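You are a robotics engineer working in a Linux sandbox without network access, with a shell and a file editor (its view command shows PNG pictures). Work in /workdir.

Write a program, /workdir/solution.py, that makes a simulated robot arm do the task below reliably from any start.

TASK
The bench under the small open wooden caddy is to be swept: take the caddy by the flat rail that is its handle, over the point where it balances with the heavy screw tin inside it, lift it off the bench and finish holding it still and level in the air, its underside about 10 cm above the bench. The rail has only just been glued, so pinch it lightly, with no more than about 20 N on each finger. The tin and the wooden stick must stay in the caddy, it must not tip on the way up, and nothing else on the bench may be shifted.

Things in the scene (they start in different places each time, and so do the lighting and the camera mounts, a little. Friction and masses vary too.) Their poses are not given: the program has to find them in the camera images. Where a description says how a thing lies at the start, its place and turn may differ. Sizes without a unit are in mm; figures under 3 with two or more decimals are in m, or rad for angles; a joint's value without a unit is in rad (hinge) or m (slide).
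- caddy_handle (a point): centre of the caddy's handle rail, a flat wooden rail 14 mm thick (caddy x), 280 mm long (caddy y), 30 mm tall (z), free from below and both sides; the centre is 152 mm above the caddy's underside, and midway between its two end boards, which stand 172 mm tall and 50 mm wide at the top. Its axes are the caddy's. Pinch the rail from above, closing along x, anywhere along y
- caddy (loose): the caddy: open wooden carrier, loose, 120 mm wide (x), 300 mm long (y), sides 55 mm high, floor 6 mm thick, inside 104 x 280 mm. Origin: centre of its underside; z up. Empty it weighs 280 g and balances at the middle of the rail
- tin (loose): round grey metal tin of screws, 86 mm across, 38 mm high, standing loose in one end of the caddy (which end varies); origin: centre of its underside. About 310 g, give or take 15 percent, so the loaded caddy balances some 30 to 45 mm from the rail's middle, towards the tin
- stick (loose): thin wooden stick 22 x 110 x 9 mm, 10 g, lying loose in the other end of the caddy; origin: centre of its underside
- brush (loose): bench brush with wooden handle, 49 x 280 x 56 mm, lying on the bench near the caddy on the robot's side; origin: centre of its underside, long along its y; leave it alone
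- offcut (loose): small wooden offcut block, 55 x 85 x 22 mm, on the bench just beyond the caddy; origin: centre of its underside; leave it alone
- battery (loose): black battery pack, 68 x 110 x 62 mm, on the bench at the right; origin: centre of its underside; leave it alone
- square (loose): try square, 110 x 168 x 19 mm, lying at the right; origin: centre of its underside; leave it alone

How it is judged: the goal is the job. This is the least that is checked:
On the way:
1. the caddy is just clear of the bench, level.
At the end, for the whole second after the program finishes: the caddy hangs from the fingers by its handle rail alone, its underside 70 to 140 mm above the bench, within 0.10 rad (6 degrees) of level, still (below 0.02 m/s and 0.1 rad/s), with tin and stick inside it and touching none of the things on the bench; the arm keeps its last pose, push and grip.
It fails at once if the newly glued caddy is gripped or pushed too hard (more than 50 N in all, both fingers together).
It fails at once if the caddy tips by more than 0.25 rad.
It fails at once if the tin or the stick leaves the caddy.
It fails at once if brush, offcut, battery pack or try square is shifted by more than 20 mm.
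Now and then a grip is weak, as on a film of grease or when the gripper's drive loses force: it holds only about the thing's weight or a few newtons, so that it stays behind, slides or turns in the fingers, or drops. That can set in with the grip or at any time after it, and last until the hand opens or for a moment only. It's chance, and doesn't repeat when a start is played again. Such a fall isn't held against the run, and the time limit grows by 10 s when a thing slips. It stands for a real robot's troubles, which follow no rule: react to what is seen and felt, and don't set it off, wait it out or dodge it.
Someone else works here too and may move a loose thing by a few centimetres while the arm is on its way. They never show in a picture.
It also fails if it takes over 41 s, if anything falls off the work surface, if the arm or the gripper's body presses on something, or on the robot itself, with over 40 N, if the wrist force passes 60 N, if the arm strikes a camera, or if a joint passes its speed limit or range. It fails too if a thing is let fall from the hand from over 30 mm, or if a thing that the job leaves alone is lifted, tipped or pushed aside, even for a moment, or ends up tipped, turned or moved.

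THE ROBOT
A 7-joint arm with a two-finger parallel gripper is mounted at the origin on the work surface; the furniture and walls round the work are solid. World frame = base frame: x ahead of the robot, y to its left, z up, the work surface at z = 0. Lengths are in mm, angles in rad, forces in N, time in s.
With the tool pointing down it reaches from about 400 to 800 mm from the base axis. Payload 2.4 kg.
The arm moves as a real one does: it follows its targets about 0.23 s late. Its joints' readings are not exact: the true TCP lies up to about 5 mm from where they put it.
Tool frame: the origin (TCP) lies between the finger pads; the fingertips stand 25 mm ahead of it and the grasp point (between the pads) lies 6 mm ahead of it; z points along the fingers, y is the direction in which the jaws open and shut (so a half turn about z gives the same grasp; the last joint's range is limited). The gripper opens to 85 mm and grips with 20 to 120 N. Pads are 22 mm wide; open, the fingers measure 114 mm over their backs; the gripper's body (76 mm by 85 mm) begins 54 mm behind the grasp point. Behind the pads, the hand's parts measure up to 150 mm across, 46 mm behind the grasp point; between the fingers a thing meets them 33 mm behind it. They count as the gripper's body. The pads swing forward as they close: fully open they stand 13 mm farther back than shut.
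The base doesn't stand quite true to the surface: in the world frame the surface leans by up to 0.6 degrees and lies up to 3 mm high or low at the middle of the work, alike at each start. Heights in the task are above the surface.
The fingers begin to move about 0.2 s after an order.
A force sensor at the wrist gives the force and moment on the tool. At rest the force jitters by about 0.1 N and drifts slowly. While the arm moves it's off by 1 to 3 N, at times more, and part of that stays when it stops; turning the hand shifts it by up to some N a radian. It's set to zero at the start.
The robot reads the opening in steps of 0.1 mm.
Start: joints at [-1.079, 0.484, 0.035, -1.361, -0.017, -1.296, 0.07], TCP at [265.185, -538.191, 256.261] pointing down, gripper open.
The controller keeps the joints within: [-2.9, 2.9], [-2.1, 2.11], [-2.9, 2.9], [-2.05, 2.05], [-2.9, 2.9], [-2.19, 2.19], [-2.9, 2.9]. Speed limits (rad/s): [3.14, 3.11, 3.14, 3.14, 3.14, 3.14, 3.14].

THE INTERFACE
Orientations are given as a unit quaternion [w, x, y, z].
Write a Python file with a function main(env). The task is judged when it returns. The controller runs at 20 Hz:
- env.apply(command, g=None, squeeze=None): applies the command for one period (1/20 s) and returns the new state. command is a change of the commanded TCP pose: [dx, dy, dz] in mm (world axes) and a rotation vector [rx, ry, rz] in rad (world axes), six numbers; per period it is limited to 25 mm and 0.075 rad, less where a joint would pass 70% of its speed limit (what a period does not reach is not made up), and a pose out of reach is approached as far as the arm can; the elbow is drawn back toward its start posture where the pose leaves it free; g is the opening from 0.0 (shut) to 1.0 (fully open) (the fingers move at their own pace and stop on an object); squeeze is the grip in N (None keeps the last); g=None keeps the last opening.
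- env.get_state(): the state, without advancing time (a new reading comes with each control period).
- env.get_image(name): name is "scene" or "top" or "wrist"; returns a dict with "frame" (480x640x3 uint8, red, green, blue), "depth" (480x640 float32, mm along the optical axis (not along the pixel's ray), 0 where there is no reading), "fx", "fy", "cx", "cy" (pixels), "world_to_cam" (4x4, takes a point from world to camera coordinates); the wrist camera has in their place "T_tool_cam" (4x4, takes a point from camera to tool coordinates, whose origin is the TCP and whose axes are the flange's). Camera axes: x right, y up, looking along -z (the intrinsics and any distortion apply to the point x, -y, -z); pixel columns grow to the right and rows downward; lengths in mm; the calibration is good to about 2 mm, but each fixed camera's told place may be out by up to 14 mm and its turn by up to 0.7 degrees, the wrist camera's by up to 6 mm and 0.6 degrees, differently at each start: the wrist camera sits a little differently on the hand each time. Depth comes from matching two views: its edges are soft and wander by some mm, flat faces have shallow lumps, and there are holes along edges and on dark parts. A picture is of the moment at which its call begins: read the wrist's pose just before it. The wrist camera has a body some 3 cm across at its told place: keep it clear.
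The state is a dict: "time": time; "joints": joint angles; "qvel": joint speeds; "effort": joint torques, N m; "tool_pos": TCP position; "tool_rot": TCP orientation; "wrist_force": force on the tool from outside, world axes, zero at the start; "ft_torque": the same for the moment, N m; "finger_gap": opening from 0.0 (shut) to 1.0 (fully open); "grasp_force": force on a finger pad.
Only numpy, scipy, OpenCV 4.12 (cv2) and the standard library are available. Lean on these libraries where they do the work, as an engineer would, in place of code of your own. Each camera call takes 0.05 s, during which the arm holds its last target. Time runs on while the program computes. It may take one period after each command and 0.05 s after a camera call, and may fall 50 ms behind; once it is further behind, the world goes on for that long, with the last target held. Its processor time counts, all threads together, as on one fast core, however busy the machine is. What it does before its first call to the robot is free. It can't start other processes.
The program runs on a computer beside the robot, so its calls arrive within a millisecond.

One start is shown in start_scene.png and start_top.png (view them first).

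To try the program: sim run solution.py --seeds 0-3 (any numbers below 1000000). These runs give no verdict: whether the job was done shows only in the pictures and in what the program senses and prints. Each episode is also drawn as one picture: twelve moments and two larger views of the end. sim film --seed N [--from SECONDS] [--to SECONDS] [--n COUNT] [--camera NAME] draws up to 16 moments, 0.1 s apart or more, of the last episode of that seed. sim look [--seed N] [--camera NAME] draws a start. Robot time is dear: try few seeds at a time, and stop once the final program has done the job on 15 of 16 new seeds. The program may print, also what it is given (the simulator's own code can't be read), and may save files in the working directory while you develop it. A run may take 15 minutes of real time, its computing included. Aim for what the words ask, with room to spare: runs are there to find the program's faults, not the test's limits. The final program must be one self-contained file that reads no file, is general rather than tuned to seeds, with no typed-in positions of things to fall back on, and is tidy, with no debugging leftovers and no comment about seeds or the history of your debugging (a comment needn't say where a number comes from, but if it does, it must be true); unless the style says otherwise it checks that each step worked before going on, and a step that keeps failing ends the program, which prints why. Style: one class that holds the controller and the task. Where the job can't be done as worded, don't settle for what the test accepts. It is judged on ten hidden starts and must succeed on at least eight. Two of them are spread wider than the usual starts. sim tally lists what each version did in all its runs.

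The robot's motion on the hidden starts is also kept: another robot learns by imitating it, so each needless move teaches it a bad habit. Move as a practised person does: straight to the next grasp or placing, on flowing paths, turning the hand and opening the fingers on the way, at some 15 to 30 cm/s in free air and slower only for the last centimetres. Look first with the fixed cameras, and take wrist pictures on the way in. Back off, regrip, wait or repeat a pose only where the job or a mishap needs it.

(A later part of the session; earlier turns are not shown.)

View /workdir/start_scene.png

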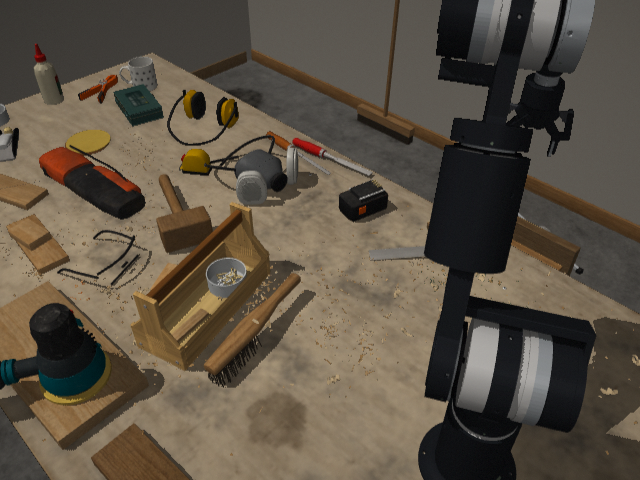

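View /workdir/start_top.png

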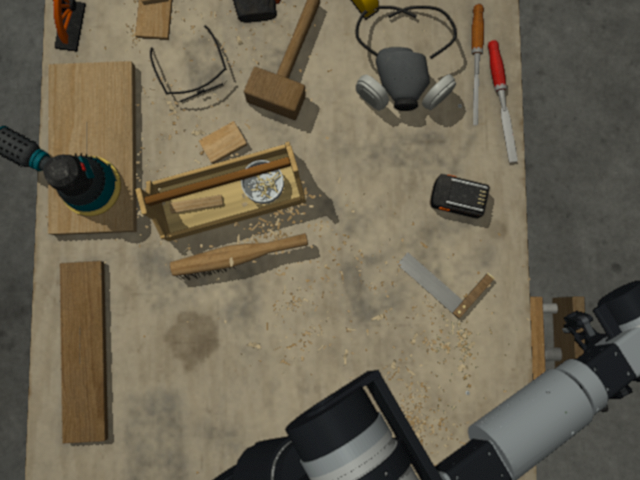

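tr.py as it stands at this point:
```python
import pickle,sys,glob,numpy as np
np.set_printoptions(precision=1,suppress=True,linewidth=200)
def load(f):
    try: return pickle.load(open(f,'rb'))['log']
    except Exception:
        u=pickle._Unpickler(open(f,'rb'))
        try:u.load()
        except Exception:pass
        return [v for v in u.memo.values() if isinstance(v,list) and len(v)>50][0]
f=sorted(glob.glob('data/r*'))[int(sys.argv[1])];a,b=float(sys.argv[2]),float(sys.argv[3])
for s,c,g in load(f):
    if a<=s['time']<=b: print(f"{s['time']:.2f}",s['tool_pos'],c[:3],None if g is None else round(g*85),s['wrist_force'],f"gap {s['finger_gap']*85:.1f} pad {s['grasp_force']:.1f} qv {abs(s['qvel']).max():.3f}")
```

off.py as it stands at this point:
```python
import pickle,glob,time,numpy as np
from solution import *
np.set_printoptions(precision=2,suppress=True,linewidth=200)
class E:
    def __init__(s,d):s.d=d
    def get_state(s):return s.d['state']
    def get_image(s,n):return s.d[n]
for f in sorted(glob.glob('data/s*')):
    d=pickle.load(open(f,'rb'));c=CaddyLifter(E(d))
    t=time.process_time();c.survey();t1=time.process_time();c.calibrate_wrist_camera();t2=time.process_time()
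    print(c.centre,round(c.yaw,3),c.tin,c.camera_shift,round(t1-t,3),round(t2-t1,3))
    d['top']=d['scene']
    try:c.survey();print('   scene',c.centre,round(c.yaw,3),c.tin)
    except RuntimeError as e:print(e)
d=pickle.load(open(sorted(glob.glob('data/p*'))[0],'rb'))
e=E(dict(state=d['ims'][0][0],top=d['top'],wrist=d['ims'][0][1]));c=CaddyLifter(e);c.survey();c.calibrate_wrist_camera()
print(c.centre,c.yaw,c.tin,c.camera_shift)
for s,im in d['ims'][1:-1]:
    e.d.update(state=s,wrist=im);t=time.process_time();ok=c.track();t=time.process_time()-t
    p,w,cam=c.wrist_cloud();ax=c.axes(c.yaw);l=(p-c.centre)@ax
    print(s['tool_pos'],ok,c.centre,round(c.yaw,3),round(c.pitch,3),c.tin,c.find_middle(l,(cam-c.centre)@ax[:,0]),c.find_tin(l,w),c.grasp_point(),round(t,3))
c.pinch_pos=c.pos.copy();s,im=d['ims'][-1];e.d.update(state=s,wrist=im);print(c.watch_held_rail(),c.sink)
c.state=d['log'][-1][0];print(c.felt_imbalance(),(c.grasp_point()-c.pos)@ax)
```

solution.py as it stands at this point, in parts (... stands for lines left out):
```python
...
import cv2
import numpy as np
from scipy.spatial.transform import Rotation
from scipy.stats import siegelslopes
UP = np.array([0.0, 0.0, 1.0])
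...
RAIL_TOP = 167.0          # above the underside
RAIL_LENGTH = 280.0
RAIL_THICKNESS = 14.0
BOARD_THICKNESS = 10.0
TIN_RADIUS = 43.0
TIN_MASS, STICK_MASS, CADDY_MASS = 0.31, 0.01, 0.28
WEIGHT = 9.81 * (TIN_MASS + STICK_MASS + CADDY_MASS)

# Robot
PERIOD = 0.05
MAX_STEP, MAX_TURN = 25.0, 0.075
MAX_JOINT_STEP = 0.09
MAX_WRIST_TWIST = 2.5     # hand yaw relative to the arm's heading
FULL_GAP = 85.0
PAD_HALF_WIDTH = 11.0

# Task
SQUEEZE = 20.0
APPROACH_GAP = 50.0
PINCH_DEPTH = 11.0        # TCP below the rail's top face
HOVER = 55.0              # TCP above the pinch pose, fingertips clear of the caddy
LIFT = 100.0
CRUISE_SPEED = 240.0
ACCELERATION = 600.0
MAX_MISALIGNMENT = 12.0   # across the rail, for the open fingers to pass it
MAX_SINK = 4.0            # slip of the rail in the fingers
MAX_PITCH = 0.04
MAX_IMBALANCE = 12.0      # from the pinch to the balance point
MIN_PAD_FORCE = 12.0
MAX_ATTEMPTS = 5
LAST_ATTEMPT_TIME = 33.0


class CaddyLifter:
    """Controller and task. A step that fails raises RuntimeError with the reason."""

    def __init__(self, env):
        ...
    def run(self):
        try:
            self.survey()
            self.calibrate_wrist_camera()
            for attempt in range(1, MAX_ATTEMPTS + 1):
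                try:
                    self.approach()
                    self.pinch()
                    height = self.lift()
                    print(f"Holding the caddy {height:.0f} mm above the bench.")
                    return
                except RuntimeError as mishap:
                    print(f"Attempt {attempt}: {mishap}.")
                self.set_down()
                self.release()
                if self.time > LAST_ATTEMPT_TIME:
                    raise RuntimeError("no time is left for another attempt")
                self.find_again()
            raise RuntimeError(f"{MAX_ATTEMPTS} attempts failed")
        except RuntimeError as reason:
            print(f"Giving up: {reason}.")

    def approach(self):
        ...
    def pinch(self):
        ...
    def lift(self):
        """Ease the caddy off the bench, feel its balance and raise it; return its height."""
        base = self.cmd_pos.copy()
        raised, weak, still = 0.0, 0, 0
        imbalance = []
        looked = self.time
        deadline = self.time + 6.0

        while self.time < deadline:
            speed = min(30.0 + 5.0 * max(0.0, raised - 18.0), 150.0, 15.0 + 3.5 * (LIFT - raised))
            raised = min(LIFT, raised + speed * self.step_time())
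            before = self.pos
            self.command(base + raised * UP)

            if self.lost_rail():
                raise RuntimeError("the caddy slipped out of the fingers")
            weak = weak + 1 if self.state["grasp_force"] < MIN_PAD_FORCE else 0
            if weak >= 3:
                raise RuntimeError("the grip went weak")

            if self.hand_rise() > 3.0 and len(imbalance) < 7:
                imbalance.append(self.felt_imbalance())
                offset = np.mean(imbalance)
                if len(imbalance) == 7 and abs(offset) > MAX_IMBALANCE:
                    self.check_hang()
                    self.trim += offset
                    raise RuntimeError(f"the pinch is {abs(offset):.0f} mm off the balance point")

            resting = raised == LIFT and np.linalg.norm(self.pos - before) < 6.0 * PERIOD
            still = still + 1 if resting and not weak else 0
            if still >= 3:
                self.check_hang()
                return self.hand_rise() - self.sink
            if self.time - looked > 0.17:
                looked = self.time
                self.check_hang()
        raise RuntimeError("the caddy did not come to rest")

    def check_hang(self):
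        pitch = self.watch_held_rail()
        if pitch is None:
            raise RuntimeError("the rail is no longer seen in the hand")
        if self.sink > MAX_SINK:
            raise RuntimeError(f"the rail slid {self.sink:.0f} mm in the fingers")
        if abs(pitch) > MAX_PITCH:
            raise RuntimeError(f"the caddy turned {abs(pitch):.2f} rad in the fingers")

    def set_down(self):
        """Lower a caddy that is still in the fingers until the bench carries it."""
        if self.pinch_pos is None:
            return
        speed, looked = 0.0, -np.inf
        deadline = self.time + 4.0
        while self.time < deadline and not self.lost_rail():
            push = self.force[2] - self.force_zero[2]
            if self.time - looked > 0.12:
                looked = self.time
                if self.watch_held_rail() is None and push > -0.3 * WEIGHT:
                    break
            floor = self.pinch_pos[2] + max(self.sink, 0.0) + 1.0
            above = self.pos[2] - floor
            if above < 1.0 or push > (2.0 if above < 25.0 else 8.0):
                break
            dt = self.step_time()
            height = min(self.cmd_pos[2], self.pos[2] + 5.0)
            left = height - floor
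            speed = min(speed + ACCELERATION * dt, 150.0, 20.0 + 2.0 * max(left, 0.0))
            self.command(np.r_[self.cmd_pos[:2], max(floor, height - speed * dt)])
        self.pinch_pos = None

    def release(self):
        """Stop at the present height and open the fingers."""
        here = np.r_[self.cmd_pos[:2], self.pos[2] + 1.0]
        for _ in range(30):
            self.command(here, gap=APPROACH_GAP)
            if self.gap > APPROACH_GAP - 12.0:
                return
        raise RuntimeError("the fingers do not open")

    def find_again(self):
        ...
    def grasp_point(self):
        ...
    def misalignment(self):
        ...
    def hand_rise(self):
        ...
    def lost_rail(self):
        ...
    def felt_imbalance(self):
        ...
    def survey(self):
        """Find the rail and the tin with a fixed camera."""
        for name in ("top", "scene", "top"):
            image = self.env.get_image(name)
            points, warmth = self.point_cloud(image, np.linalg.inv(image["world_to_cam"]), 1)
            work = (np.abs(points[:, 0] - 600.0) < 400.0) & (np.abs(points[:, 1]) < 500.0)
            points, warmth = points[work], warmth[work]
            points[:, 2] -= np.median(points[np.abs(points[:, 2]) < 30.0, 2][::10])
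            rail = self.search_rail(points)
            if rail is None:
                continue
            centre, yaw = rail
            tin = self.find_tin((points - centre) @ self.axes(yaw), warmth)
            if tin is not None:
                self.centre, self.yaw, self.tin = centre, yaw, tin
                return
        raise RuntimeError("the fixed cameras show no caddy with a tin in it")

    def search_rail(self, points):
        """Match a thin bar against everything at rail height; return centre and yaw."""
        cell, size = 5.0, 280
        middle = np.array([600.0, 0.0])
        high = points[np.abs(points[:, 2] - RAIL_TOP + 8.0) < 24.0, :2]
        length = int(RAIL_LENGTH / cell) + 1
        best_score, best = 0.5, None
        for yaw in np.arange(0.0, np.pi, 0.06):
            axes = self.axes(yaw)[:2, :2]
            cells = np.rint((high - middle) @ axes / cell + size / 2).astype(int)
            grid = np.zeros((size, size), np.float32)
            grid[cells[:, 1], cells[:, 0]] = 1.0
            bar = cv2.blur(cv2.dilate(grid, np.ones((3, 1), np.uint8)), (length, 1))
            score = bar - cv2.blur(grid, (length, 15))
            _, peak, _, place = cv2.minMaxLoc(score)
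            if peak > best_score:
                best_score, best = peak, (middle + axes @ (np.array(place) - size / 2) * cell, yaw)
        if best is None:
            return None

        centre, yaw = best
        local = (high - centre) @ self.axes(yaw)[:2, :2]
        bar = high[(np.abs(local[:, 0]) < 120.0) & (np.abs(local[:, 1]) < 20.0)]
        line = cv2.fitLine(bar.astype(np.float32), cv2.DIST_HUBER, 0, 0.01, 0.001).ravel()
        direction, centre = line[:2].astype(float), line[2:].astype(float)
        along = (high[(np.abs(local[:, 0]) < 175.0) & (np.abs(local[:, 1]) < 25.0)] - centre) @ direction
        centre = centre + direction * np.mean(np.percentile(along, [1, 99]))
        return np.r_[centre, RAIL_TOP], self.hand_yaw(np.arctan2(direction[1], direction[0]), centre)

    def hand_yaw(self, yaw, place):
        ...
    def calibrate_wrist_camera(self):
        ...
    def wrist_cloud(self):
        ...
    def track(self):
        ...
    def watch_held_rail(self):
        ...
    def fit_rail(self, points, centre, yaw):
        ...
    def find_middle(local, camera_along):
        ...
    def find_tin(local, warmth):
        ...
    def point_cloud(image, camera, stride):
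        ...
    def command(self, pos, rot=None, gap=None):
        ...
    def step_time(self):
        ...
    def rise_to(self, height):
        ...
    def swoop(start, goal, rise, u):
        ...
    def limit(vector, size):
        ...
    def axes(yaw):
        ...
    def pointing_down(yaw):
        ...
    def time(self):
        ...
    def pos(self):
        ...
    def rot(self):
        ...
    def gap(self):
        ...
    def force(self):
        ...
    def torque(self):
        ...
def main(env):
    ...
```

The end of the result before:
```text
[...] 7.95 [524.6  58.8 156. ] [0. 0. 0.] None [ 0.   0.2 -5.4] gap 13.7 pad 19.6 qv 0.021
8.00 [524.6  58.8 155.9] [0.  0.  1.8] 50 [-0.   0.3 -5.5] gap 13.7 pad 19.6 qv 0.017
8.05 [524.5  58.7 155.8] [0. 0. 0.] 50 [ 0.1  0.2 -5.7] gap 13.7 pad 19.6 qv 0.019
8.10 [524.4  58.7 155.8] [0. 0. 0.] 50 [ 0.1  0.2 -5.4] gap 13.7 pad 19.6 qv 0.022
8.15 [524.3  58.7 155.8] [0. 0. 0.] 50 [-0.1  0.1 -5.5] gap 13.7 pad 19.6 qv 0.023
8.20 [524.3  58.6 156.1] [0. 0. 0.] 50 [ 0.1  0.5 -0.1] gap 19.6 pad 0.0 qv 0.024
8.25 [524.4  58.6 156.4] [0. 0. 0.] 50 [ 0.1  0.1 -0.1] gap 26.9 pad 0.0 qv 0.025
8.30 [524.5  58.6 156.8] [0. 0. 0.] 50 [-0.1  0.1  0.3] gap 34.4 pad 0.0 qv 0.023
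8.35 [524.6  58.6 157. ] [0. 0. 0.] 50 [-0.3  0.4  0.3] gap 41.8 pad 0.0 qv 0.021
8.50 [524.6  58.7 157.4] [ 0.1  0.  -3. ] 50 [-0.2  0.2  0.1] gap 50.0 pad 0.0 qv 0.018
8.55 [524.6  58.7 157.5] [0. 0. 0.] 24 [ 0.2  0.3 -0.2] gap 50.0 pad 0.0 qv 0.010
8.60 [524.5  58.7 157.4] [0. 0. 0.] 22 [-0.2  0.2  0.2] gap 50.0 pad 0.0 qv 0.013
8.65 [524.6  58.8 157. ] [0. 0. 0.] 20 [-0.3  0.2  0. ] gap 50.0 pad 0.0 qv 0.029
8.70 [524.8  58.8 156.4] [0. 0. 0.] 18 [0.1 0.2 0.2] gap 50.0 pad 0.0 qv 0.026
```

```bash
cd /workdir; python3 - <<'E'
s=open('solution.py').read()
def r(a,b):
    global s
    assert s.count(a)==1,a
    s=s.replace(a,b)
r('''        """Stop at the present height and open the fingers."""
        here = np.r_[self.cmd_pos[:2], self.pos[2] + 1.0]
''','''        """Stop and open the fingers. A rising arm coasts, so as not to push back on the rail."""
        self.state = self.env.get_state()
        coast = max(0.0, 0.8 * (self.cmd_pos[2] - self.pos[2]))
        here = np.r_[self.cmd_pos[:2], self.pos[2] + coast]
''')
r("max(self.sink, 0.0) + 1.0","max(self.sink, 0.0) + 0.3")
open('solution.py','w').write(s)
E
rm data/r*
cat solution.py wrap.txt > t_drop.py; cat >> t_drop.py <<'E'
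def _fault(s,c,g):
    k=s.c
    if k.pinch_pos is not None and k.hand_rise()>30 and not hasattr(s,'t0'): s.t0=k.time
    if hasattr(s,'t0') and g is None: g=0.2 if k.time-s.t0<0.15 else 0.0
    return c,g
E
cat solution.py wrap.txt > t_move.py; cat >> t_move.py <<'E'
def _fault(s,c,g):
    k=s.c
    if not s.log:
        k.centre=k.centre+[35,-30,0]; k.yaw+=0.15; f=k.track
        k.track=lambda: f() if k.pos[2]<255 else True
    return c,g
E
sim run t_drop.py --seeds 7; sim run t_move.py --seeds 8; python3 tr.py 0 5 8.5;echo; python3 tr.py 1 3 5.5
```

```text
seed 7: ran (11.85 s, 0.05 s of it while the program computed)
  peaks (forces smoothed over 0.04 s; joint_speed as a share of its limit): {'wrist_N': 6.67, 'joint_speed': 0.27}
  printed:
    Attempt 1: the rail is no longer seen in the hand.
    Holding the caddy 99 mm above the bench.
    survey [569.4  96.1 167. ] -1.69 77.70624531023233 | final [566.6  90.7 166.2] -1.69 65.26732715136461 shift [0.1 0.9 0. ]
    track -+++++++++++++ [77.7 73.  72.3 71.1 72.2 71.9 72.5 71.8 65.3 65.  65.6 65.5 66.6 65.3] moved 10.3
    times [('approach', 4.1), ('pinch', 4.65), ('set_down', 6.1), ('release', 6.65), ('approach', 7.75), ('pinch', 8.3), ('lift', 10.5)]
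    imb [-0.2  0.3  2.7 -2.2  0.8 -0.7 -2.3  0.5  1.9  3.7 -1.1  1.2  1.3 -1.6] sink max/end [ 0.1 -0. ] pitch mrad max [nan]
    max pad 20.4 end pad 19.6 max up 6.0 end F [ 0.  -0.  -5.9] end imb 0.4 q7 1.86
seed 7 drawn, picture: /workdir/pics/film_16_7.png
1 run
seed 8: ran (8.65 s)
  peaks (forces smoothed over 0.04 s; joint_speed as a share of its limit): {'wrist_N': 6.61, 'joint_speed': 0.16}
  printed:
    Holding the caddy 100 mm above the bench.
    survey [564.2  38.4 167. ] -1.17 -71.24240894062412 | final [556.3  45.7 164.3] -1.18 -69.1417326460148 shift [1.6 1.5 0. ]
    track +++++ [-74.2 -72.9 -69.1 -69.1 -69.1] moved 8.6
    times [('approach', 4.55), ('pinch', 5.1), ('lift', 7.3)]
    imb [ 4.8  2.8 -1.1  3.4  4.3  1.   5.5] sink max/end [-0.1 -0.1] pitch mrad max [2.]
    max pad 20.3 end pad 19.6 max up 1.4 end F [ 0.1 -0.  -6. ] end imb 3.6 q7 1.4
seed 8 drawn, picture: /workdir/pics/film_17_8.png
1 run
5.00 [557.4  53.8 157.7] [0.  0.  1.5] None [ 0.3 -1.8 -5.8] gap 13.7 pad 19.5 qv 0.051
5.05 [557.4  53.8 159. ] [0.  0.  1.5] None [ 0.2 -1.6 -6.1] gap 13.7 pad 19.5 qv 0.067
5.15 [557.7  53.8 162.7] [0. 0. 3.] None [ 0.4 -2.1 -5.9] gap 13.7 pad 19.5 qv 0.060
5.20 [557.9  53.8 164.4] [0.  0.  1.5] None [ 0.3 -1.9 -5.8] gap 13.7 pad 19.6 qv 0.062
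5.25 [557.9  53.7 166.1] [0.  0.  1.5] None [ 0.5 -2.1 -5.8] gap 13.7 pad 19.6 qv 0.073
5.35 [557.9  53.7 169.5] [0. 0. 3.] None [ 0.1 -2.1 -6. ] gap 13.7 pad 19.5 qv 0.062
5.40 [558.   53.7 171. ] [0.  0.  2.2] None [ 0.5 -1.8 -6. ] gap 13.7 pad 19.5 qv 0.058
5.45 [558.   53.7 172.5] [0.  0.  2.8] None [ 0.4 -1.5 -6. ] gap 13.7 pad 19.5 qv 0.079
5.55 [557.8  53.7 176.2] [0. 0. 7.] None [ 0.1 -1.6 -5.9] gap 13.7 pad 19.5 qv 0.083
5.60 [557.9  53.7 178.2] [0.  0.  5.3] None [ 0.5 -1.6 -6.6] gap 13.7 pad 19.5 qv 0.092
5.65 [557.8  53.7 180.7] [0.  0.  6.6] None [ 0.2 -2.  -6.6] gap 13.7 pad 19.5 qv 0.146
5.75 [557.7  53.7 188.4] [ 0.  0. 15.] None [-0.2 -1.7 -5.7] gap 13.7 pad 19.5 qv 0.180
5.80 [558.   53.7 193. ] [0.  0.  7.5] 17 [ 0.3 -1.8 -6.6] gap 13.7 pad 19.5 qv 0.205
5.85 [557.9  53.7 198.5] [0.  0.  6.4] 17 [-0.1 -2.  -6.2] gap 13.7 pad 19.5 qv 0.304
5.95 [558.1  53.7 212.6] [ 0.   0.  10.6] 0 [-0.7 -2.  -5.7] gap 13.7 pad 19.6 qv 0.270
6.00 [558.9  53.7 219.6] [0.  0.  3.5] 0 [ 0.7 -1.9 -0.1] gap 16.8 pad 0.0 qv 0.250
6.05 [559.2  53.7 226.1] [0.  0.  2.9] 0 [ 0.3 -1.5 -0.4] gap 17.0 pad 0.0 qv 0.272
6.20 [559.   53.7 240.6] [ 0.   0.  -1.8] 50 [ 0.4 -1.5  0.6] gap 3.7 pad 0.0 qv 0.136
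6.25 [558.8  53.7 242.9] [0. 0. 0.] 50 [ 0.1 -1.5  0.7] gap 0.1 pad 0.0 qv 0.085
6.30 [558.6  53.7 243.9] [0. 0. 0.] 50 [ 0.  -1.8  0.6] gap 0.0 pad 0.0 qv 0.041
6.35 [558.3  53.7 244.2] [0. 0. 0.] 50 [ 0.4 -1.9  0.1] gap 0.0 pad 0.0 qv 0.029
6.40 [558.   53.7 244.3] [0. 0. 0.] 50 [ 0.3 -1.7  0. ] gap 5.9 pad 0.0 qv 0.026
6.45 [557.9  53.7 244.5] [0. 0. 0.] 50 [ 0.3 -1.7  0.1] gap 13.3 pad 0.0 qv 0.027
6.50 [557.9  53.7 244.7] [0. 0. 0.] 50 [ 0.3 -1.9  0.3] gap 20.7 pad 0.0 qv 0.030
6.55 [557.9  53.7 244.9] [0. 0. 0.] 50 [ 0.4 -1.7  0.2] gap 28.1 pad 0.0 qv 0.030
6.60 [557.9  53.7 245.1] [0. 0. 0.] 50 [ 0.3 -1.9  0.4] gap 35.6 pad 0.0 qv 0.027
6.65 [557.9  53.7 245.1] [0. 0. 0.] 50 [ 0.5 -1.6  0.4] gap 43.0 pad 0.0 qv 0.028
6.80 [557.9  53.7 244.8] [ 2.4  2.7 -4.1] 50 [ 0.2 -1.8  0.1] gap 50.0 pad 0.0 qv 0.021
6.85 [558.   53.7 244.7] [ 0.6  0.6 -4.4] 50 [ 0.3 -2.   0.2] gap 50.0 pad 0.0 qv 0.018
6.90 [558.1  54.1 244. ] [ 0.4  0.5 -6. ] 50 [-0.1 -2.   0.4] gap 50.0 pad 0.0 qv 0.048
7.00 [560.5  55.8 239.9] [  0.5   0.6 -18. ] 50 [ 0.4 -1.8  0.3] gap 50.0 pad 0.0 qv 0.128
7.05 [561.5  56.6 236.7] [ 0.1  0.1 -7.5] 50 [-0.2 -1.5  1.3] gap 50.0 pad 0.0 qv 0.192
7.10 [562.4  57.2 231.4] [ 0.1  0.1 -6.6] 50 [ 0.3 -1.4  1.2] gap 50.0 pad 0.0 qv 0.301
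7.15 [562.6  57.6 223.9] [ 0.   0.  -5.9] 50 [-0.  -2.   0.7] gap 50.0 pad 0.0 qv 0.314
7.25 [561.9  58.  208.1] [  0.3  -0.1 -10.5] 50 [ 0.3 -2.  -0.4] gap 50.0 pad 0.0 qv 0.269
7.30 [561.8  58.1 201.8] [ 0.  -0.  -4.1] 50 [ 0.4 -1.7  0.3] gap 50.0 pad 0.0 qv 0.252
7.35 [562.1  58.2 196.1] [ 0.  -0.  -3.7] 50 [ 0.9 -1.2 -0.1] gap 50.0 pad 0.0 qv 0.268
7.40 [562.5  58.2 190.6] [ 0.  -0.  -3.2] 50 [ 0.5 -1.7 -0.5] gap 50.0 pad 0.0 qv 0.243
7.50 [562.4  58.1 180.6] [ 0.2 -0.6 -5.8] 50 [ 0.  -1.9 -0.4] gap 50.0 pad 0.0 qv 0.176
7.55 [562.3  58.  176.8] [ 0.  -0.1 -2.3] 50 [ 0.1 -2.1 -0.1] gap 50.0 pad 0.0 qv 0.155
7.60 [562.6  58.  173.5] [ 0. -0. -2.] 50 [ 0.5 -1.3  0.3] gap 50.0 pad 0.0 qv 0.157
7.65 [562.8  57.9 170.3] [ 0.  -0.  -1.8] 50 [ 0.7 -1.5 -0.4] gap 50.0 pad 0.0 qv 0.143
7.75 [562.7  57.6 164.6] [ 0.1  0.5 -3.1] 50 [ 0.6 -1.6 -0.5] gap 50.0 pad 0.0 qv 0.101
7.80 [562.7  57.5 162.4] [0. 0. 0.] 24 [ 0.5 -1.7  0.3] gap 50.0 pad 0.0 qv 0.083
7.85 [562.8  57.5 160.5] [0. 0. 0.] 22 [ 0.6 -1.6 -0.2] gap 50.0 pad 0.0 qv 0.081
7.90 [562.8  57.6 158.9] [0. 0. 0.] 20 [ 0.3 -1.6 -0.2] gap 50.0 pad 0.0 qv 0.058
7.95 [562.8  57.7 157.7] [0. 0. 0.] 18 [ 0.1 -1.7 -0. ] gap 50.0 pad 0.0 qv 0.042
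8.00 [562.8  57.8 156.9] [0. 0. 0.] 16 [ 0.1 -1.9 -0. ] gap 44.1 pad 0.0 qv 0.030
8.05 [562.8  57.8 156.5] [0. 0. 0.] 14 [ 0.3 -1.7  0.1] gap 36.8 pad 0.0 qv 0.019
8.10 [562.9  57.9 156.2] [0. 0. 0.] 12 [ 0.4 -1.7 -0.2] gap 29.4 pad 0.0 qv 0.021
8.15 [562.9  57.9 156.1] [0. 0. 0.] 10 [ 0.2 -1.6 -0.2] gap 21.8 pad 0.0 qv 0.019
8.20 [562.9  57.9 155.9] [0. 0. 0.] 0 [ 0.3 -1.7 -0.1] gap 16.4 pad 0.0 qv 0.020
8.25 [563.1  57.8 155.9] [0. 0. 0.] 0 [ 0.4 -1.7  4.2] gap 14.2 pad 4.3 qv 0.019
8.30 [563.   57.8 155.9] [0. 0. 0.] 0 [ 2.1 -1.   5.9] gap 13.8 pad 20.4 qv 0.016
8.35 [562.9  57.9 156. ] [0.  0.  1.5] 0 [ 2.5 -1.4  5.8] gap 13.8 pad 20.1 qv 0.017
8.40 [562.9  57.9 156. ] [0.  0.  1.5] 0 [ 2.5 -1.3  6. ] gap 13.8 pad 19.8 qv 0.018
8.45 [562.8  57.9 156. ] [0.  0.  1.5] 0 [ 1.5 -1.5  3.7] gap 13.8 pad 19.4 qv 0.018
8.50 [562.5  57.9 156.1] [0.  0.  1.5] 0 [ 1.5 -1.4  1.2] gap 13.8 pad 19.4 qv 0.037

3.00 [551.  -12.8 293.9] [ 3.4  6.2 -9.7] 50 [ 0.2 -0.8 -0. ] gap 50.0 pad 0.0 qv 0.344
3.05 [555.7  -4.3 287. ] [  2.8   5.1 -10.5] 50 [-0.5 -1.   0.3] gap 50.0 pad 0.0 qv 0.314
3.10 [560.1   3.6 279.3] [  2.2   4.  -10.6] 50 [ 0.5 -1.1  0.2] gap 50.0 pad 0.0 qv 0.299
3.15 [564.7  11.1 271.4] [ 1.5  2.7 -9.8] 50 [0.7 0.2 0.3] gap 50.0 pad 0.0 qv 0.339
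3.20 [568.6  18.2 262.5] [ 1.   1.9 -8.9] 50 [1.2 1.  0.1] gap 50.0 pad 0.0 qv 0.361
3.25 [571.5  24.  252.9] [ 0.7  1.3 -8. ] 50 [ 0.9  0.2 -0.4] gap 50.0 pad 0.0 qv 0.368
3.30 [573.7  28.4 243.2] [ 0.5  0.8 -7.2] 50 [ 0.6  0.6 -0.4] gap 50.0 pad 0.0 qv 0.367
3.40 [576.4  34.2 225.2] [-8.2  8.7 -0.6] 50 [ 0.7 -0.2 -0.4] gap 50.0 pad 0.0 qv 0.304
3.45 [576.9  35.9 218. ] [-4.1  4.4 -0.3] 50 [ 0.7 -0.3 -0.8] gap 50.0 pad 0.0 qv 0.254
3.50 [576.2  38.  212.7] [-4.1  4.4 -0.3] 50 [ 0.8 -0.7 -1. ] gap 50.0 pad 0.0 qv 0.367
3.55 [574.1  40.9 209.1] [-4.1  4.4 -0.3] 50 [ 0.9 -0.3 -0.1] gap 50.0 pad 0.0 qv 0.451
3.65 [567.4  48.9 204.5] [-8.2  8.7 -0.5] 50 [ 0.2 -0.   0.2] gap 50.0 pad 0.0 qv 0.449
3.70 [564.2  52.6 203.6] [-3.   3.2 -0.2] 50 [ 0.4 -0.5  0.2] gap 50.0 pad 0.0 qv 0.469
3.75 [560.9  56.6 203. ] [-1.8  1.9 -0.1] 50 [ 0.6 -0.4  0.1] gap 50.0 pad 0.0 qv 0.446
3.80 [557.1  60.9 202.6] [-1.   1.3 -1.6] 50 [ 0.3  0.3 -0.1] gap 50.0 pad 0.0 qv 0.376
3.90 [550.5  68.1 201.9] [-1.7  2.4 -9.2] 50 [-0.1  0.4 -0.1] gap 50.0 pad 0.0 qv 0.214
3.95 [548.6  70.5 201.2] [-0.1  0.5 -5.3] 50 [-0.   0.5  0.4] gap 50.0 pad 0.0 qv 0.165
4.00 [547.5  72.4 199.4] [-0.   0.3 -4.7] 50 [-0.3  0.5  0.1] gap 50.0 pad 0.0 qv 0.176
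4.05 [546.5  73.9 196.4] [-0.   0.2 -4.2] 50 [-0.5  0.9  0.6] gap 50.0 pad 0.0 qv 0.194
4.15 [544.6  75.6 187.6] [-0.3  0.1 -7.6] 50 [-0.7  0.2 -0.3] gap 50.0 pad 0.0 qv 0.175
4.20 [543.9  76.  183.3] [-0.   0.  -2.9] 50 [-1.   0.3 -0.1] gap 50.0 pad 0.0 qv 0.172
4.25 [543.8  76.3 179.2] [-0.   0.  -2.6] 50 [-0.1  0.2 -0.1] gap 50.0 pad 0.0 qv 0.188
4.30 [543.6  76.5 175. ] [-0.   0.  -2.3] 50 [-0.3  0.3 -0.1] gap 50.0 pad 0.0 qv 0.171
4.40 [543.1  76.7 167.7] [ 0.3  0.1 -4. ] 50 [-0.4  0.5 -0.3] gap 50.0 pad 0.0 qv 0.126
4.45 [543.   76.7 165. ] [ 0.   0.  -1.6] 50 [-0.1  0.2 -0.1] gap 50.0 pad 0.0 qv 0.110
4.50 [543.1  76.9 162.7] [ 0.   0.  -1.4] 50 [-0.2  0.  -0. ] gap 50.0 pad 0.0 qv 0.112
4.55 [543.3  77.  160.5] [ 0.   0.  -0.1] 50 [-0.6  0.5  0.1] gap 50.0 pad 0.0 qv 0.099
4.60 [543.3  77.1 158.4] [0. 0. 0.] 24 [-0.5  0.4  0.3] gap 50.0 pad 0.0 qv 0.078
4.65 [543.2  77.1 156.7] [0. 0. 0.] 22 [-0.4  0.4 -0.1] gap 50.0 pad 0.0 qv 0.056
4.70 [543.2  77.2 155.6] [0. 0. 0.] 20 [-0.4  0.7 -0.2] gap 50.0 pad 0.0 qv 0.052
4.75 [543.2  77.2 154.9] [0. 0. 0.] 18 [-0.2  0.5 -0.2] gap 50.0 pad 0.0 qv 0.049
4.80 [543.2  77.2 154.4] [0. 0. 0.] 16 [-0.3  0.5 -0.4] gap 44.1 pad 0.0 qv 0.050
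4.85 [543.1  77.2 154.1] [0. 0. 0.] 14 [-0.3  0.5  0. ] gap 36.8 pad 0.0 qv 0.048
4.90 [542.9  77.2 153.8] [0. 0. 0.] 12 [-0.2  0.6 -0.1] gap 29.4 pad 0.0 qv 0.047
4.95 [542.7  77.2 153.6] [0. 0. 0.] 10 [-0.4  0.5 -0.3] gap 21.8 pad 0.0 qv 0.046
5.00 [542.6  77.2 153.4] [0. 0. 0.] 0 [1.9 1.3 1.1] gap 16.4 pad 1.2 qv 0.044
5.05 [542.9  77.4 153.4] [0. 0. 0.] 0 [-0.5  0.4  0. ] gap 14.1 pad 2.1 qv 0.047
5.10 [543.   77.4 153.4] [0. 0. 0.] 0 [-0.4  0.4  1. ] gap 13.8 pad 20.3 qv 0.045
5.15 [543.   77.4 153.4] [0.  0.  1.5] None [-0.2  0.6  1.4] gap 13.8 pad 20.3 qv 0.045
5.20 [543.   77.4 153.5] [0.  0.  1.5] None [-0.2  0.6  0.3] gap 13.8 pad 20.0 qv 0.043
5.25 [542.8  77.3 153.6] [0.  0.  1.5] None [-0.4  0.  -2.8] gap 13.7 pad 19.5 qv 0.042
5.30 [542.6  77.3 153.8] [0.  0.  1.5] None [-0.   0.2 -6. ] gap 13.7 pad 19.5 qv 0.040
5.40 [542.4  77.3 154.9] [0. 0. 3.] None [-0.7  0.1 -6.2] gap 13.7 pad 19.5 qv 0.050
5.45 [542.6  77.3 155.8] [0.  0.  1.5] None [-0.3  0.4 -6.1] gap 13.7 pad 19.5 qv 0.049
5.50 [542.7  77.3 157.2] [0.  0.  1.5] None [-0.2  0.3 -6.4] gap 13.7 pad 19.5 qv 0.066
```

```bash
cd /workdir; python3 - <<'E'
s=open('solution.py').read()
def r(a,b):
    global s
    assert s.count(a)==1,a
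    s=s.replace(a,b)
a=s.index("            for attempt in range(1, MAX_ATTEMPTS");b=s.index("        except RuntimeError as reason")
s=s[:a]+'''            for attempt in range(1, MAX_ATTEMPTS + 1):
                try:
                    self.approach()
                    self.pinch()
                    self.lift()
                    return
                except RuntimeError as mishap:
                    print(f"Attempt {attempt}: {mishap}.")
                self.set_down()
                self.release()
                if attempt == MAX_ATTEMPTS or self.time > LAST_ATTEMPT_TIME:
                    raise RuntimeError(f"{attempt} attempts failed in {self.time:.0f} s")
                self.find_again()
'''+s[b:]
r("MAX_ATTEMPTS = 5","MAX_ATTEMPTS = 7")
r("feel its balance and raise it; return its height.","feel its balance, raise it and let it settle.")
r('''                self.check_hang()
                return self.hand_rise() - self.sink
''','''                pitch = self.check_hang()
                print(f"Holding the caddy {self.hand_rise() - self.sink:.0f} mm above the bench: "
                      f"tilt {abs(pitch):.3f} rad, {abs(np.mean(imbalance)):.0f} mm off balance, "
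                      f"{self.state['grasp_force']:.1f} N on each pad.")
                return
''')
r('''    def check_hang(self):
''','''    def check_hang(self):
        """Check by eye that the rail has neither slid nor turned; return its tilt."""
''')
r('''rad in the fingers")
''','''rad in the fingers")
        return pitch
''')
r('''        along = (high[(np.abs(local[:, 0]) < 175.0) & (np.abs(local[:, 1]) < 25.0)] - centre) @ direction
''','''        with_boards = high[(np.abs(local[:, 0]) < 175.0) & (np.abs(local[:, 1]) < 25.0)]
        along = (with_boards - centre) @ direction
''')
r("        middle = np.array([600.0, 0.0])\n","")
s=s.replace("(high - middle)","(high - WORK_MIDDLE)").replace("(middle + axes @","(WORK_MIDDLE + axes @")
r("work = (np.abs(points[:, 0] - 600.0) < 400.0) & (np.abs(points[:, 1]) < 500.0)","work = (np.abs(points[:, :2] - WORK_MIDDLE) < WORK_HALF_SIZE).all(axis=1)")
r("PAD_HALF_WIDTH = 11.0\n","PAD_HALF_WIDTH = 11.0\nWORK_MIDDLE = np.array([600.0, 0.0])       # area searched, around the arm's reach\nWORK_HALF_SIZE = np.array([400.0, 500.0])\n")
r('''                best_score, best = peak, (WORK_MIDDLE + axes @ (np.array(place) - size / 2) * cell, yaw)
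''','''                best_score = peak
                best = WORK_MIDDLE + axes @ (np.array(place) - size / 2) * cell, yaw
''')
r("# Caddy\n","# Caddy (masses in kg)\n")
open('solution.py','w').write(s)
E
OMP_NUM_THREADS=1 python3 off.py | head -3 | cut -c1-120; sim run solution.py --seeds 100-107
```

```text
[521.53  40.56 167.  ] -1.493 84.08869867831487 [-0.7 -1.2  0. ] 0.134 0.036
   scene [516.42  51.13 167.  ] -1.439 80.11252768819017
[520.76   8.63 167.  ] -0.986 76.526314857594 [1.85 3.16 0.  ] 0.105 0.04
seed 100: ran (8.1 s)
  peaks (forces smoothed over 0.04 s; joint_speed as a share of its limit): {'wrist_N': 6.3, 'joint_speed': 0.33}
  printed:
    Holding the caddy 100 mm above the bench: tilt 0.002 rad, 1 mm off balance, 19.6 N on each pad.
seed 101: ran (7.85 s)
  peaks (forces smoothed over 0.04 s; joint_speed as a share of its limit): {'wrist_N': 6.98, 'joint_speed': 0.16}
  printed:
    Holding the caddy 100 mm above the bench: tilt 0.002 rad, 6 mm off balance, 19.6 N on each pad.
seed 102: ran (9.8 s, 0.05 s of it while the program computed)
  peaks (forces smoothed over 0.04 s; joint_speed as a share of its limit): {'wrist_N': 6.66, 'joint_speed': 0.37}
  printed:
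    Attempt 1: the rail slid 11 mm in the fingers.
    Holding the caddy 99 mm above the bench: tilt 0.001 rad, 0 mm off balance, 19.6 N on each pad.
seed 103: ran (7.7 s)
  peaks (forces smoothed over 0.04 s; joint_speed as a share of its limit): {'wrist_N': 6.18, 'joint_speed': 0.21}
  printed:
    Holding the caddy 100 mm above the bench: tilt 0.001 rad, 3 mm off balance, 19.6 N on each pad.
seed 104: ran (8.05 s)
  peaks (forces smoothed over 0.04 s; joint_speed as a share of its limit): {'wrist_N': 6.97, 'joint_speed': 0.36}
  printed:
    Holding the caddy 98 mm above the bench: tilt 0.000 rad, 3 mm off balance, 24.1 N on each pad.
seed 105: ran (8.2 s)
  peaks (forces smoothed over 0.04 s; joint_speed as a share of its limit): {'wrist_N': 6.78, 'joint_speed': 0.23}
  printed:
    Holding the caddy 100 mm above the bench: tilt 0.000 rad, 2 mm off balance, 19.6 N on each pad.
seed 106: ran (7.4 s)
  peaks (forces smoothed over 0.04 s; joint_speed as a share of its limit): {'wrist_N': 6.3, 'joint_speed': 0.24}
  printed:
    Holding the caddy 100 mm above the bench: tilt 0.000 rad, 4 mm off balance, 19.6 N on each pad.
seed 107: ran (7.9 s)
  peaks (forces smoothed over 0.04 s; joint_speed as a share of its limit): {'wrist_N': 6.72, 'joint_speed': 0.14}
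  printed:
    Holding the caddy 100 mm above the bench: tilt 0.001 rad, 1 mm off balance, 19.5 N on each pad.
seed 100 drawn, picture: /workdir/pics/film_25_100.png
seed 101 drawn, picture: /workdir/pics/film_25_101.png
seed 102 drawn, picture: /workdir/pics/film_25_102.png
seed 103 drawn, picture: /workdir/pics/film_25_103.png
seed 104 drawn, picture: /workdir/pics/film_25_104.png
seed 105 drawn, picture: /workdir/pics/film_25_105.png
seed 106 drawn, picture: /workdir/pics/film_25_106.png
seed 107 drawn, picture: /workdir/pics/film_25_107.png
8 run
```

View /workdir/pics/film_25_104.png

```bash
cd /workdir; rm data/r*; cat solution.py wrap.txt > dev.py; sim run dev.py --seeds 104; python3 tr.py 0 4 8
```

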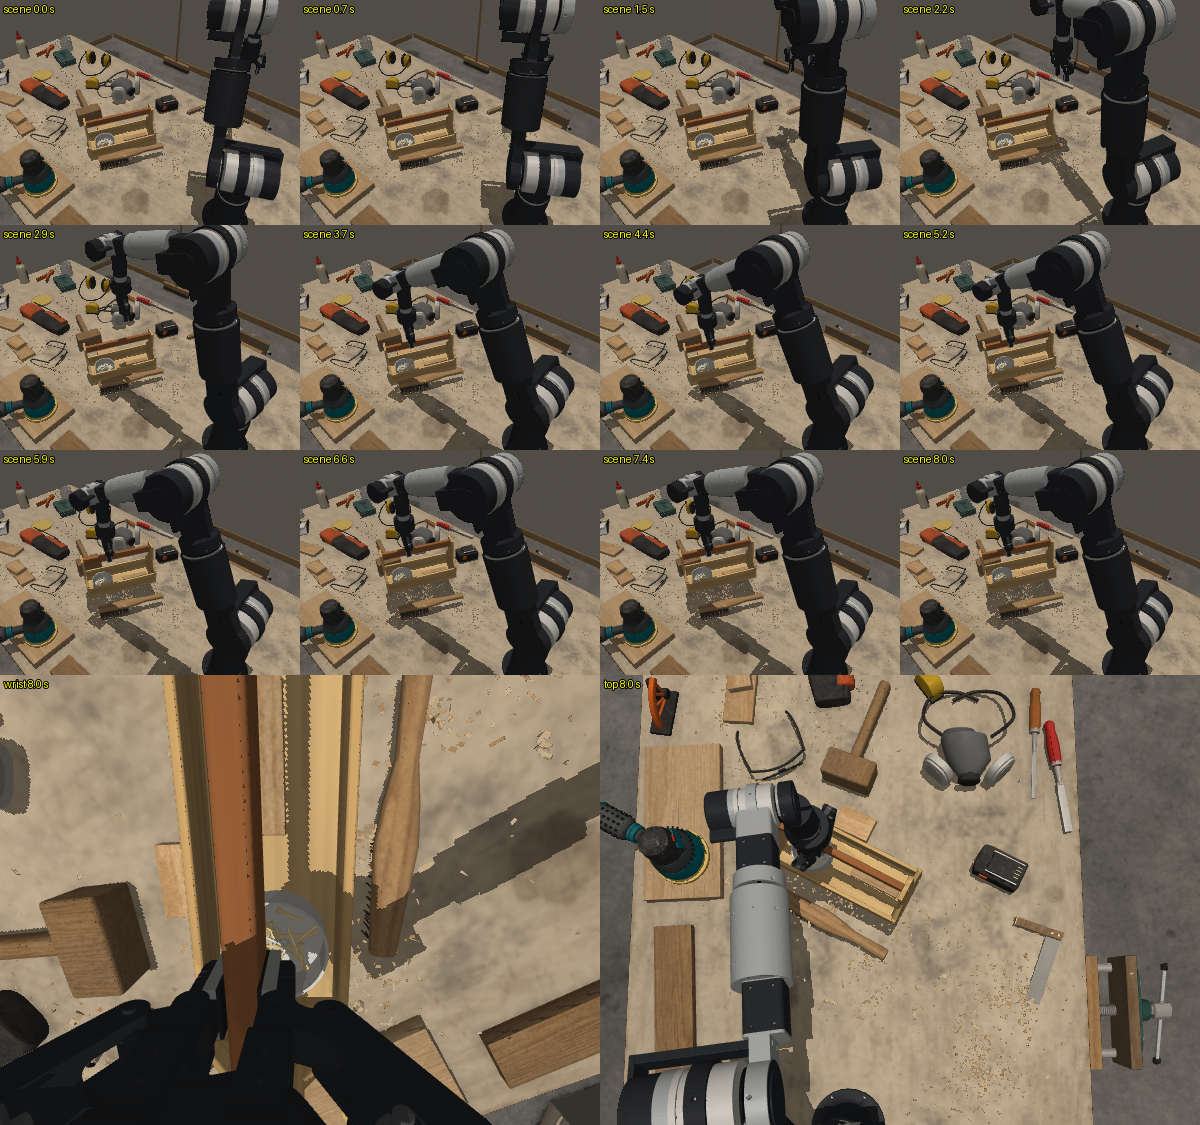

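```text
seed 104: ran (8.05 s)
  peaks (forces smoothed over 0.04 s; joint_speed as a share of its limit): {'wrist_N': 6.97, 'joint_speed': 0.36}
  printed:
    Holding the caddy 100 mm above the bench: tilt 0.000 rad, 4 mm off balance, 19.6 N on each pad.
    survey [541.1   2.5 167. ] -2.07 -74.43869637121068 | final [546.3  -5.4 165.1] -2.07 -75.43026831326259 shift [2.9 1.1 0. ]
    track --++++++ [-74.4 -74.4 -76.3 -75.  -74.9 -75.5 -75.4 -75.4] moved 8.5
    times [('approach', 3.95), ('pinch', 4.5), ('lift', 6.7)]
    imb [-2.8 -4.  -1.  -4.7 -6.7 -0.6 -4.8] sink max/end [-0.1 -0.1] pitch mrad max [1.6]
    max pad 20.6 end pad 19.6 max up 2.6 end F [ 0.1  0.2 -6.1] end imb -4.6 q7 2.2
seed 104 drawn, picture: /workdir/pics/film_26_104.png
1 run
4.00 [564.4  27.1 160.4] [0. 0. 0.] 24 [-0.8 -1.4 -0.4] gap 50.0 pad 0.0 qv 0.089
4.05 [564.4  27.2 158.5] [0. 0. 0.] 22 [-0.8 -1.3 -0.5] gap 50.0 pad 0.0 qv 0.066
4.10 [564.4  27.2 157. ] [0. 0. 0.] 20 [-1.5 -1.  -0.2] gap 50.0 pad 0.0 qv 0.048
4.15 [564.4  27.2 156.1] [0. 0. 0.] 18 [-1.3 -1.4 -0.1] gap 50.0 pad 0.0 qv 0.049
4.20 [564.4  27.2 155.5] [0. 0. 0.] 16 [-1.5 -1.4 -0.1] gap 44.1 pad 0.0 qv 0.050
4.25 [564.3  27.2 155.1] [0. 0. 0.] 14 [-1.2 -1.6  0.2] gap 36.8 pad 0.0 qv 0.046
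4.30 [564.1  27.3 154.8] [0. 0. 0.] 12 [-1.2 -1.3  0. ] gap 29.4 pad 0.0 qv 0.045
4.35 [564.   27.3 154.5] [0. 0. 0.] 10 [-1.2 -1.4  0.1] gap 21.8 pad 0.0 qv 0.049
4.40 [563.7  27.3 154.3] [0. 0. 0.] 0 [-1.1 -1.4 -0. ] gap 16.4 pad 0.0 qv 0.045
4.45 [564.   27.1 154.2] [0. 0. 0.] 0 [-1.1 -1.8  2.6] gap 14.1 pad 2.3 qv 0.048
4.50 [564.   27.1 154.3] [0. 0. 0.] 0 [-1.4 -1.9  1.4] gap 13.8 pad 20.6 qv 0.046
4.55 [564.   27.1 154.3] [0.  0.  1.5] None [-1.3 -2.2  2.3] gap 13.8 pad 20.6 qv 0.043
4.60 [564.   27.1 154.3] [0.  0.  1.5] None [-1.2 -2.2  1.4] gap 13.8 pad 20.3 qv 0.038
4.65 [563.9  27.2 154.4] [0.  0.  1.5] None [-1.6 -1.7 -1.7] gap 13.7 pad 19.5 qv 0.039
4.70 [563.7  27.5 154.6] [0.  0.  1.5] None [-1.6 -1.4 -6.4] gap 13.7 pad 19.5 qv 0.032
4.80 [563.6  27.7 155.6] [0. 0. 3.] None [-1.1 -1.4 -5.7] gap 13.7 pad 19.5 qv 0.055
4.85 [563.7  27.6 156.5] [0.  0.  1.5] None [-1.4 -1.5 -6.3] gap 13.7 pad 19.5 qv 0.050
4.90 [563.7  27.6 157.8] [0.  0.  1.5] None [-1.4 -1.3 -6.5] gap 13.7 pad 19.5 qv 0.064
5.00 [564.1  27.5 161.5] [0. 0. 3.] None [-1.3 -1.4 -6.1] gap 13.7 pad 19.6 qv 0.057
5.05 [564.3  27.5 163.3] [0.  0.  1.5] None [-0.9 -1.6 -6.2] gap 13.7 pad 19.6 qv 0.060
5.10 [564.3  27.5 165. ] [0.  0.  1.5] None [-1.  -1.5 -6.5] gap 13.7 pad 19.6 qv 0.073
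5.20 [564.4  27.4 168.4] [0. 0. 3.] None [-1.3 -1.2 -6.3] gap 13.7 pad 19.6 qv 0.062
5.25 [564.5  27.4 169.9] [0.  0.  2.2] None [-1.1 -1.4 -6.4] gap 13.7 pad 19.6 qv 0.059
5.30 [564.4  27.4 171.4] [0.  0.  2.8] None [-1.5 -1.7 -6.4] gap 13.7 pad 19.6 qv 0.076
5.40 [564.3  27.4 175.1] [0. 0. 7.] None [-1.1 -1.5 -6.4] gap 13.7 pad 19.5 qv 0.082
5.45 [564.4  27.4 177.1] [0.  0.  5.3] None [-0.9 -1.1 -6.6] gap 13.7 pad 19.6 qv 0.092
5.50 [564.3  27.4 179.6] [0.  0.  6.6] None [-0.9 -1.3 -6.9] gap 13.7 pad 19.6 qv 0.147
5.60 [564.1  27.4 187.4] [ 0.  0. 15.] None [-1.1 -1.2 -6.6] gap 13.7 pad 19.6 qv 0.181
5.65 [564.5  27.4 191.9] [0.  0.  7.5] None [-0.7 -1.7 -6.8] gap 13.7 pad 19.5 qv 0.202
5.70 [564.3  27.4 197.5] [0.  0.  6.4] None [-1.3 -1.6 -7.1] gap 13.7 pad 19.5 qv 0.299
5.80 [564.6  27.4 211.6] [ 0.   0.  10.6] None [-1.2 -0.9 -6. ] gap 13.7 pad 19.6 qv 0.270
5.85 [565.1  27.4 218.2] [0.  0.  3.5] None [-0.2 -0.7 -6. ] gap 13.7 pad 19.6 qv 0.249
5.90 [565.1  27.4 224.2] [0.  0.  2.9] None [-0.5 -0.8 -5.5] gap 13.7 pad 19.6 qv 0.282
6.00 [564.9  27.4 234.9] [0.  0.  4.7] None [-1.  -1.  -5.6] gap 13.7 pad 19.6 qv 0.189
6.05 [565.   27.4 238.9] [0.  0.  1.5] None [-0.9 -1.1 -5.8] gap 13.7 pad 19.6 qv 0.156
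6.10 [564.8  27.4 242.1] [0.  0.  1.3] None [-0.9 -1.5 -6.3] gap 13.7 pad 19.6 qv 0.157
6.20 [564.5  27.4 247.3] [0.  0.  1.7] None [-1.3 -1.3 -6.1] gap 13.7 pad 19.6 qv 0.098
6.25 [564.5  27.4 249.2] [0. 0. 0.] None [-1.5 -1.2 -6.1] gap 13.7 pad 19.6 qv 0.077
6.30 [564.5  27.4 250.7] [0. 0. 0.] None [-1.  -1.7 -6.1] gap 13.7 pad 19.6 qv 0.062
6.40 [564.4  27.4 252.7] [0. 0. 0.] None [-1.  -1.5 -6.1] gap 13.7 pad 19.6 qv 0.034
6.45 [564.4  27.4 253.2] [0. 0. 0.] None [-1.1 -1.4 -6. ] gap 13.7 pad 19.6 qv 0.018
6.50 [564.4  27.4 253.6] [0. 0. 0.] None [-1.3 -1.2 -6.2] gap 13.7 pad 19.6 qv 0.016
6.60 [564.3  27.4 254. ] [0. 0. 0.] None [-1.2 -1.6 -6. ] gap 13.7 pad 19.6 qv 0.016
6.65 [564.3  27.4 254.1] [0. 0. 0.] None [-1.3 -1.3 -5.9] gap 13.7 pad 19.6 qv 0.015
6.70 [564.3  27.4 254.2] [0. 0. 0.] None [-1.2 -1.2 -6.1] gap 13.7 pad 19.6 qv 0.016
```

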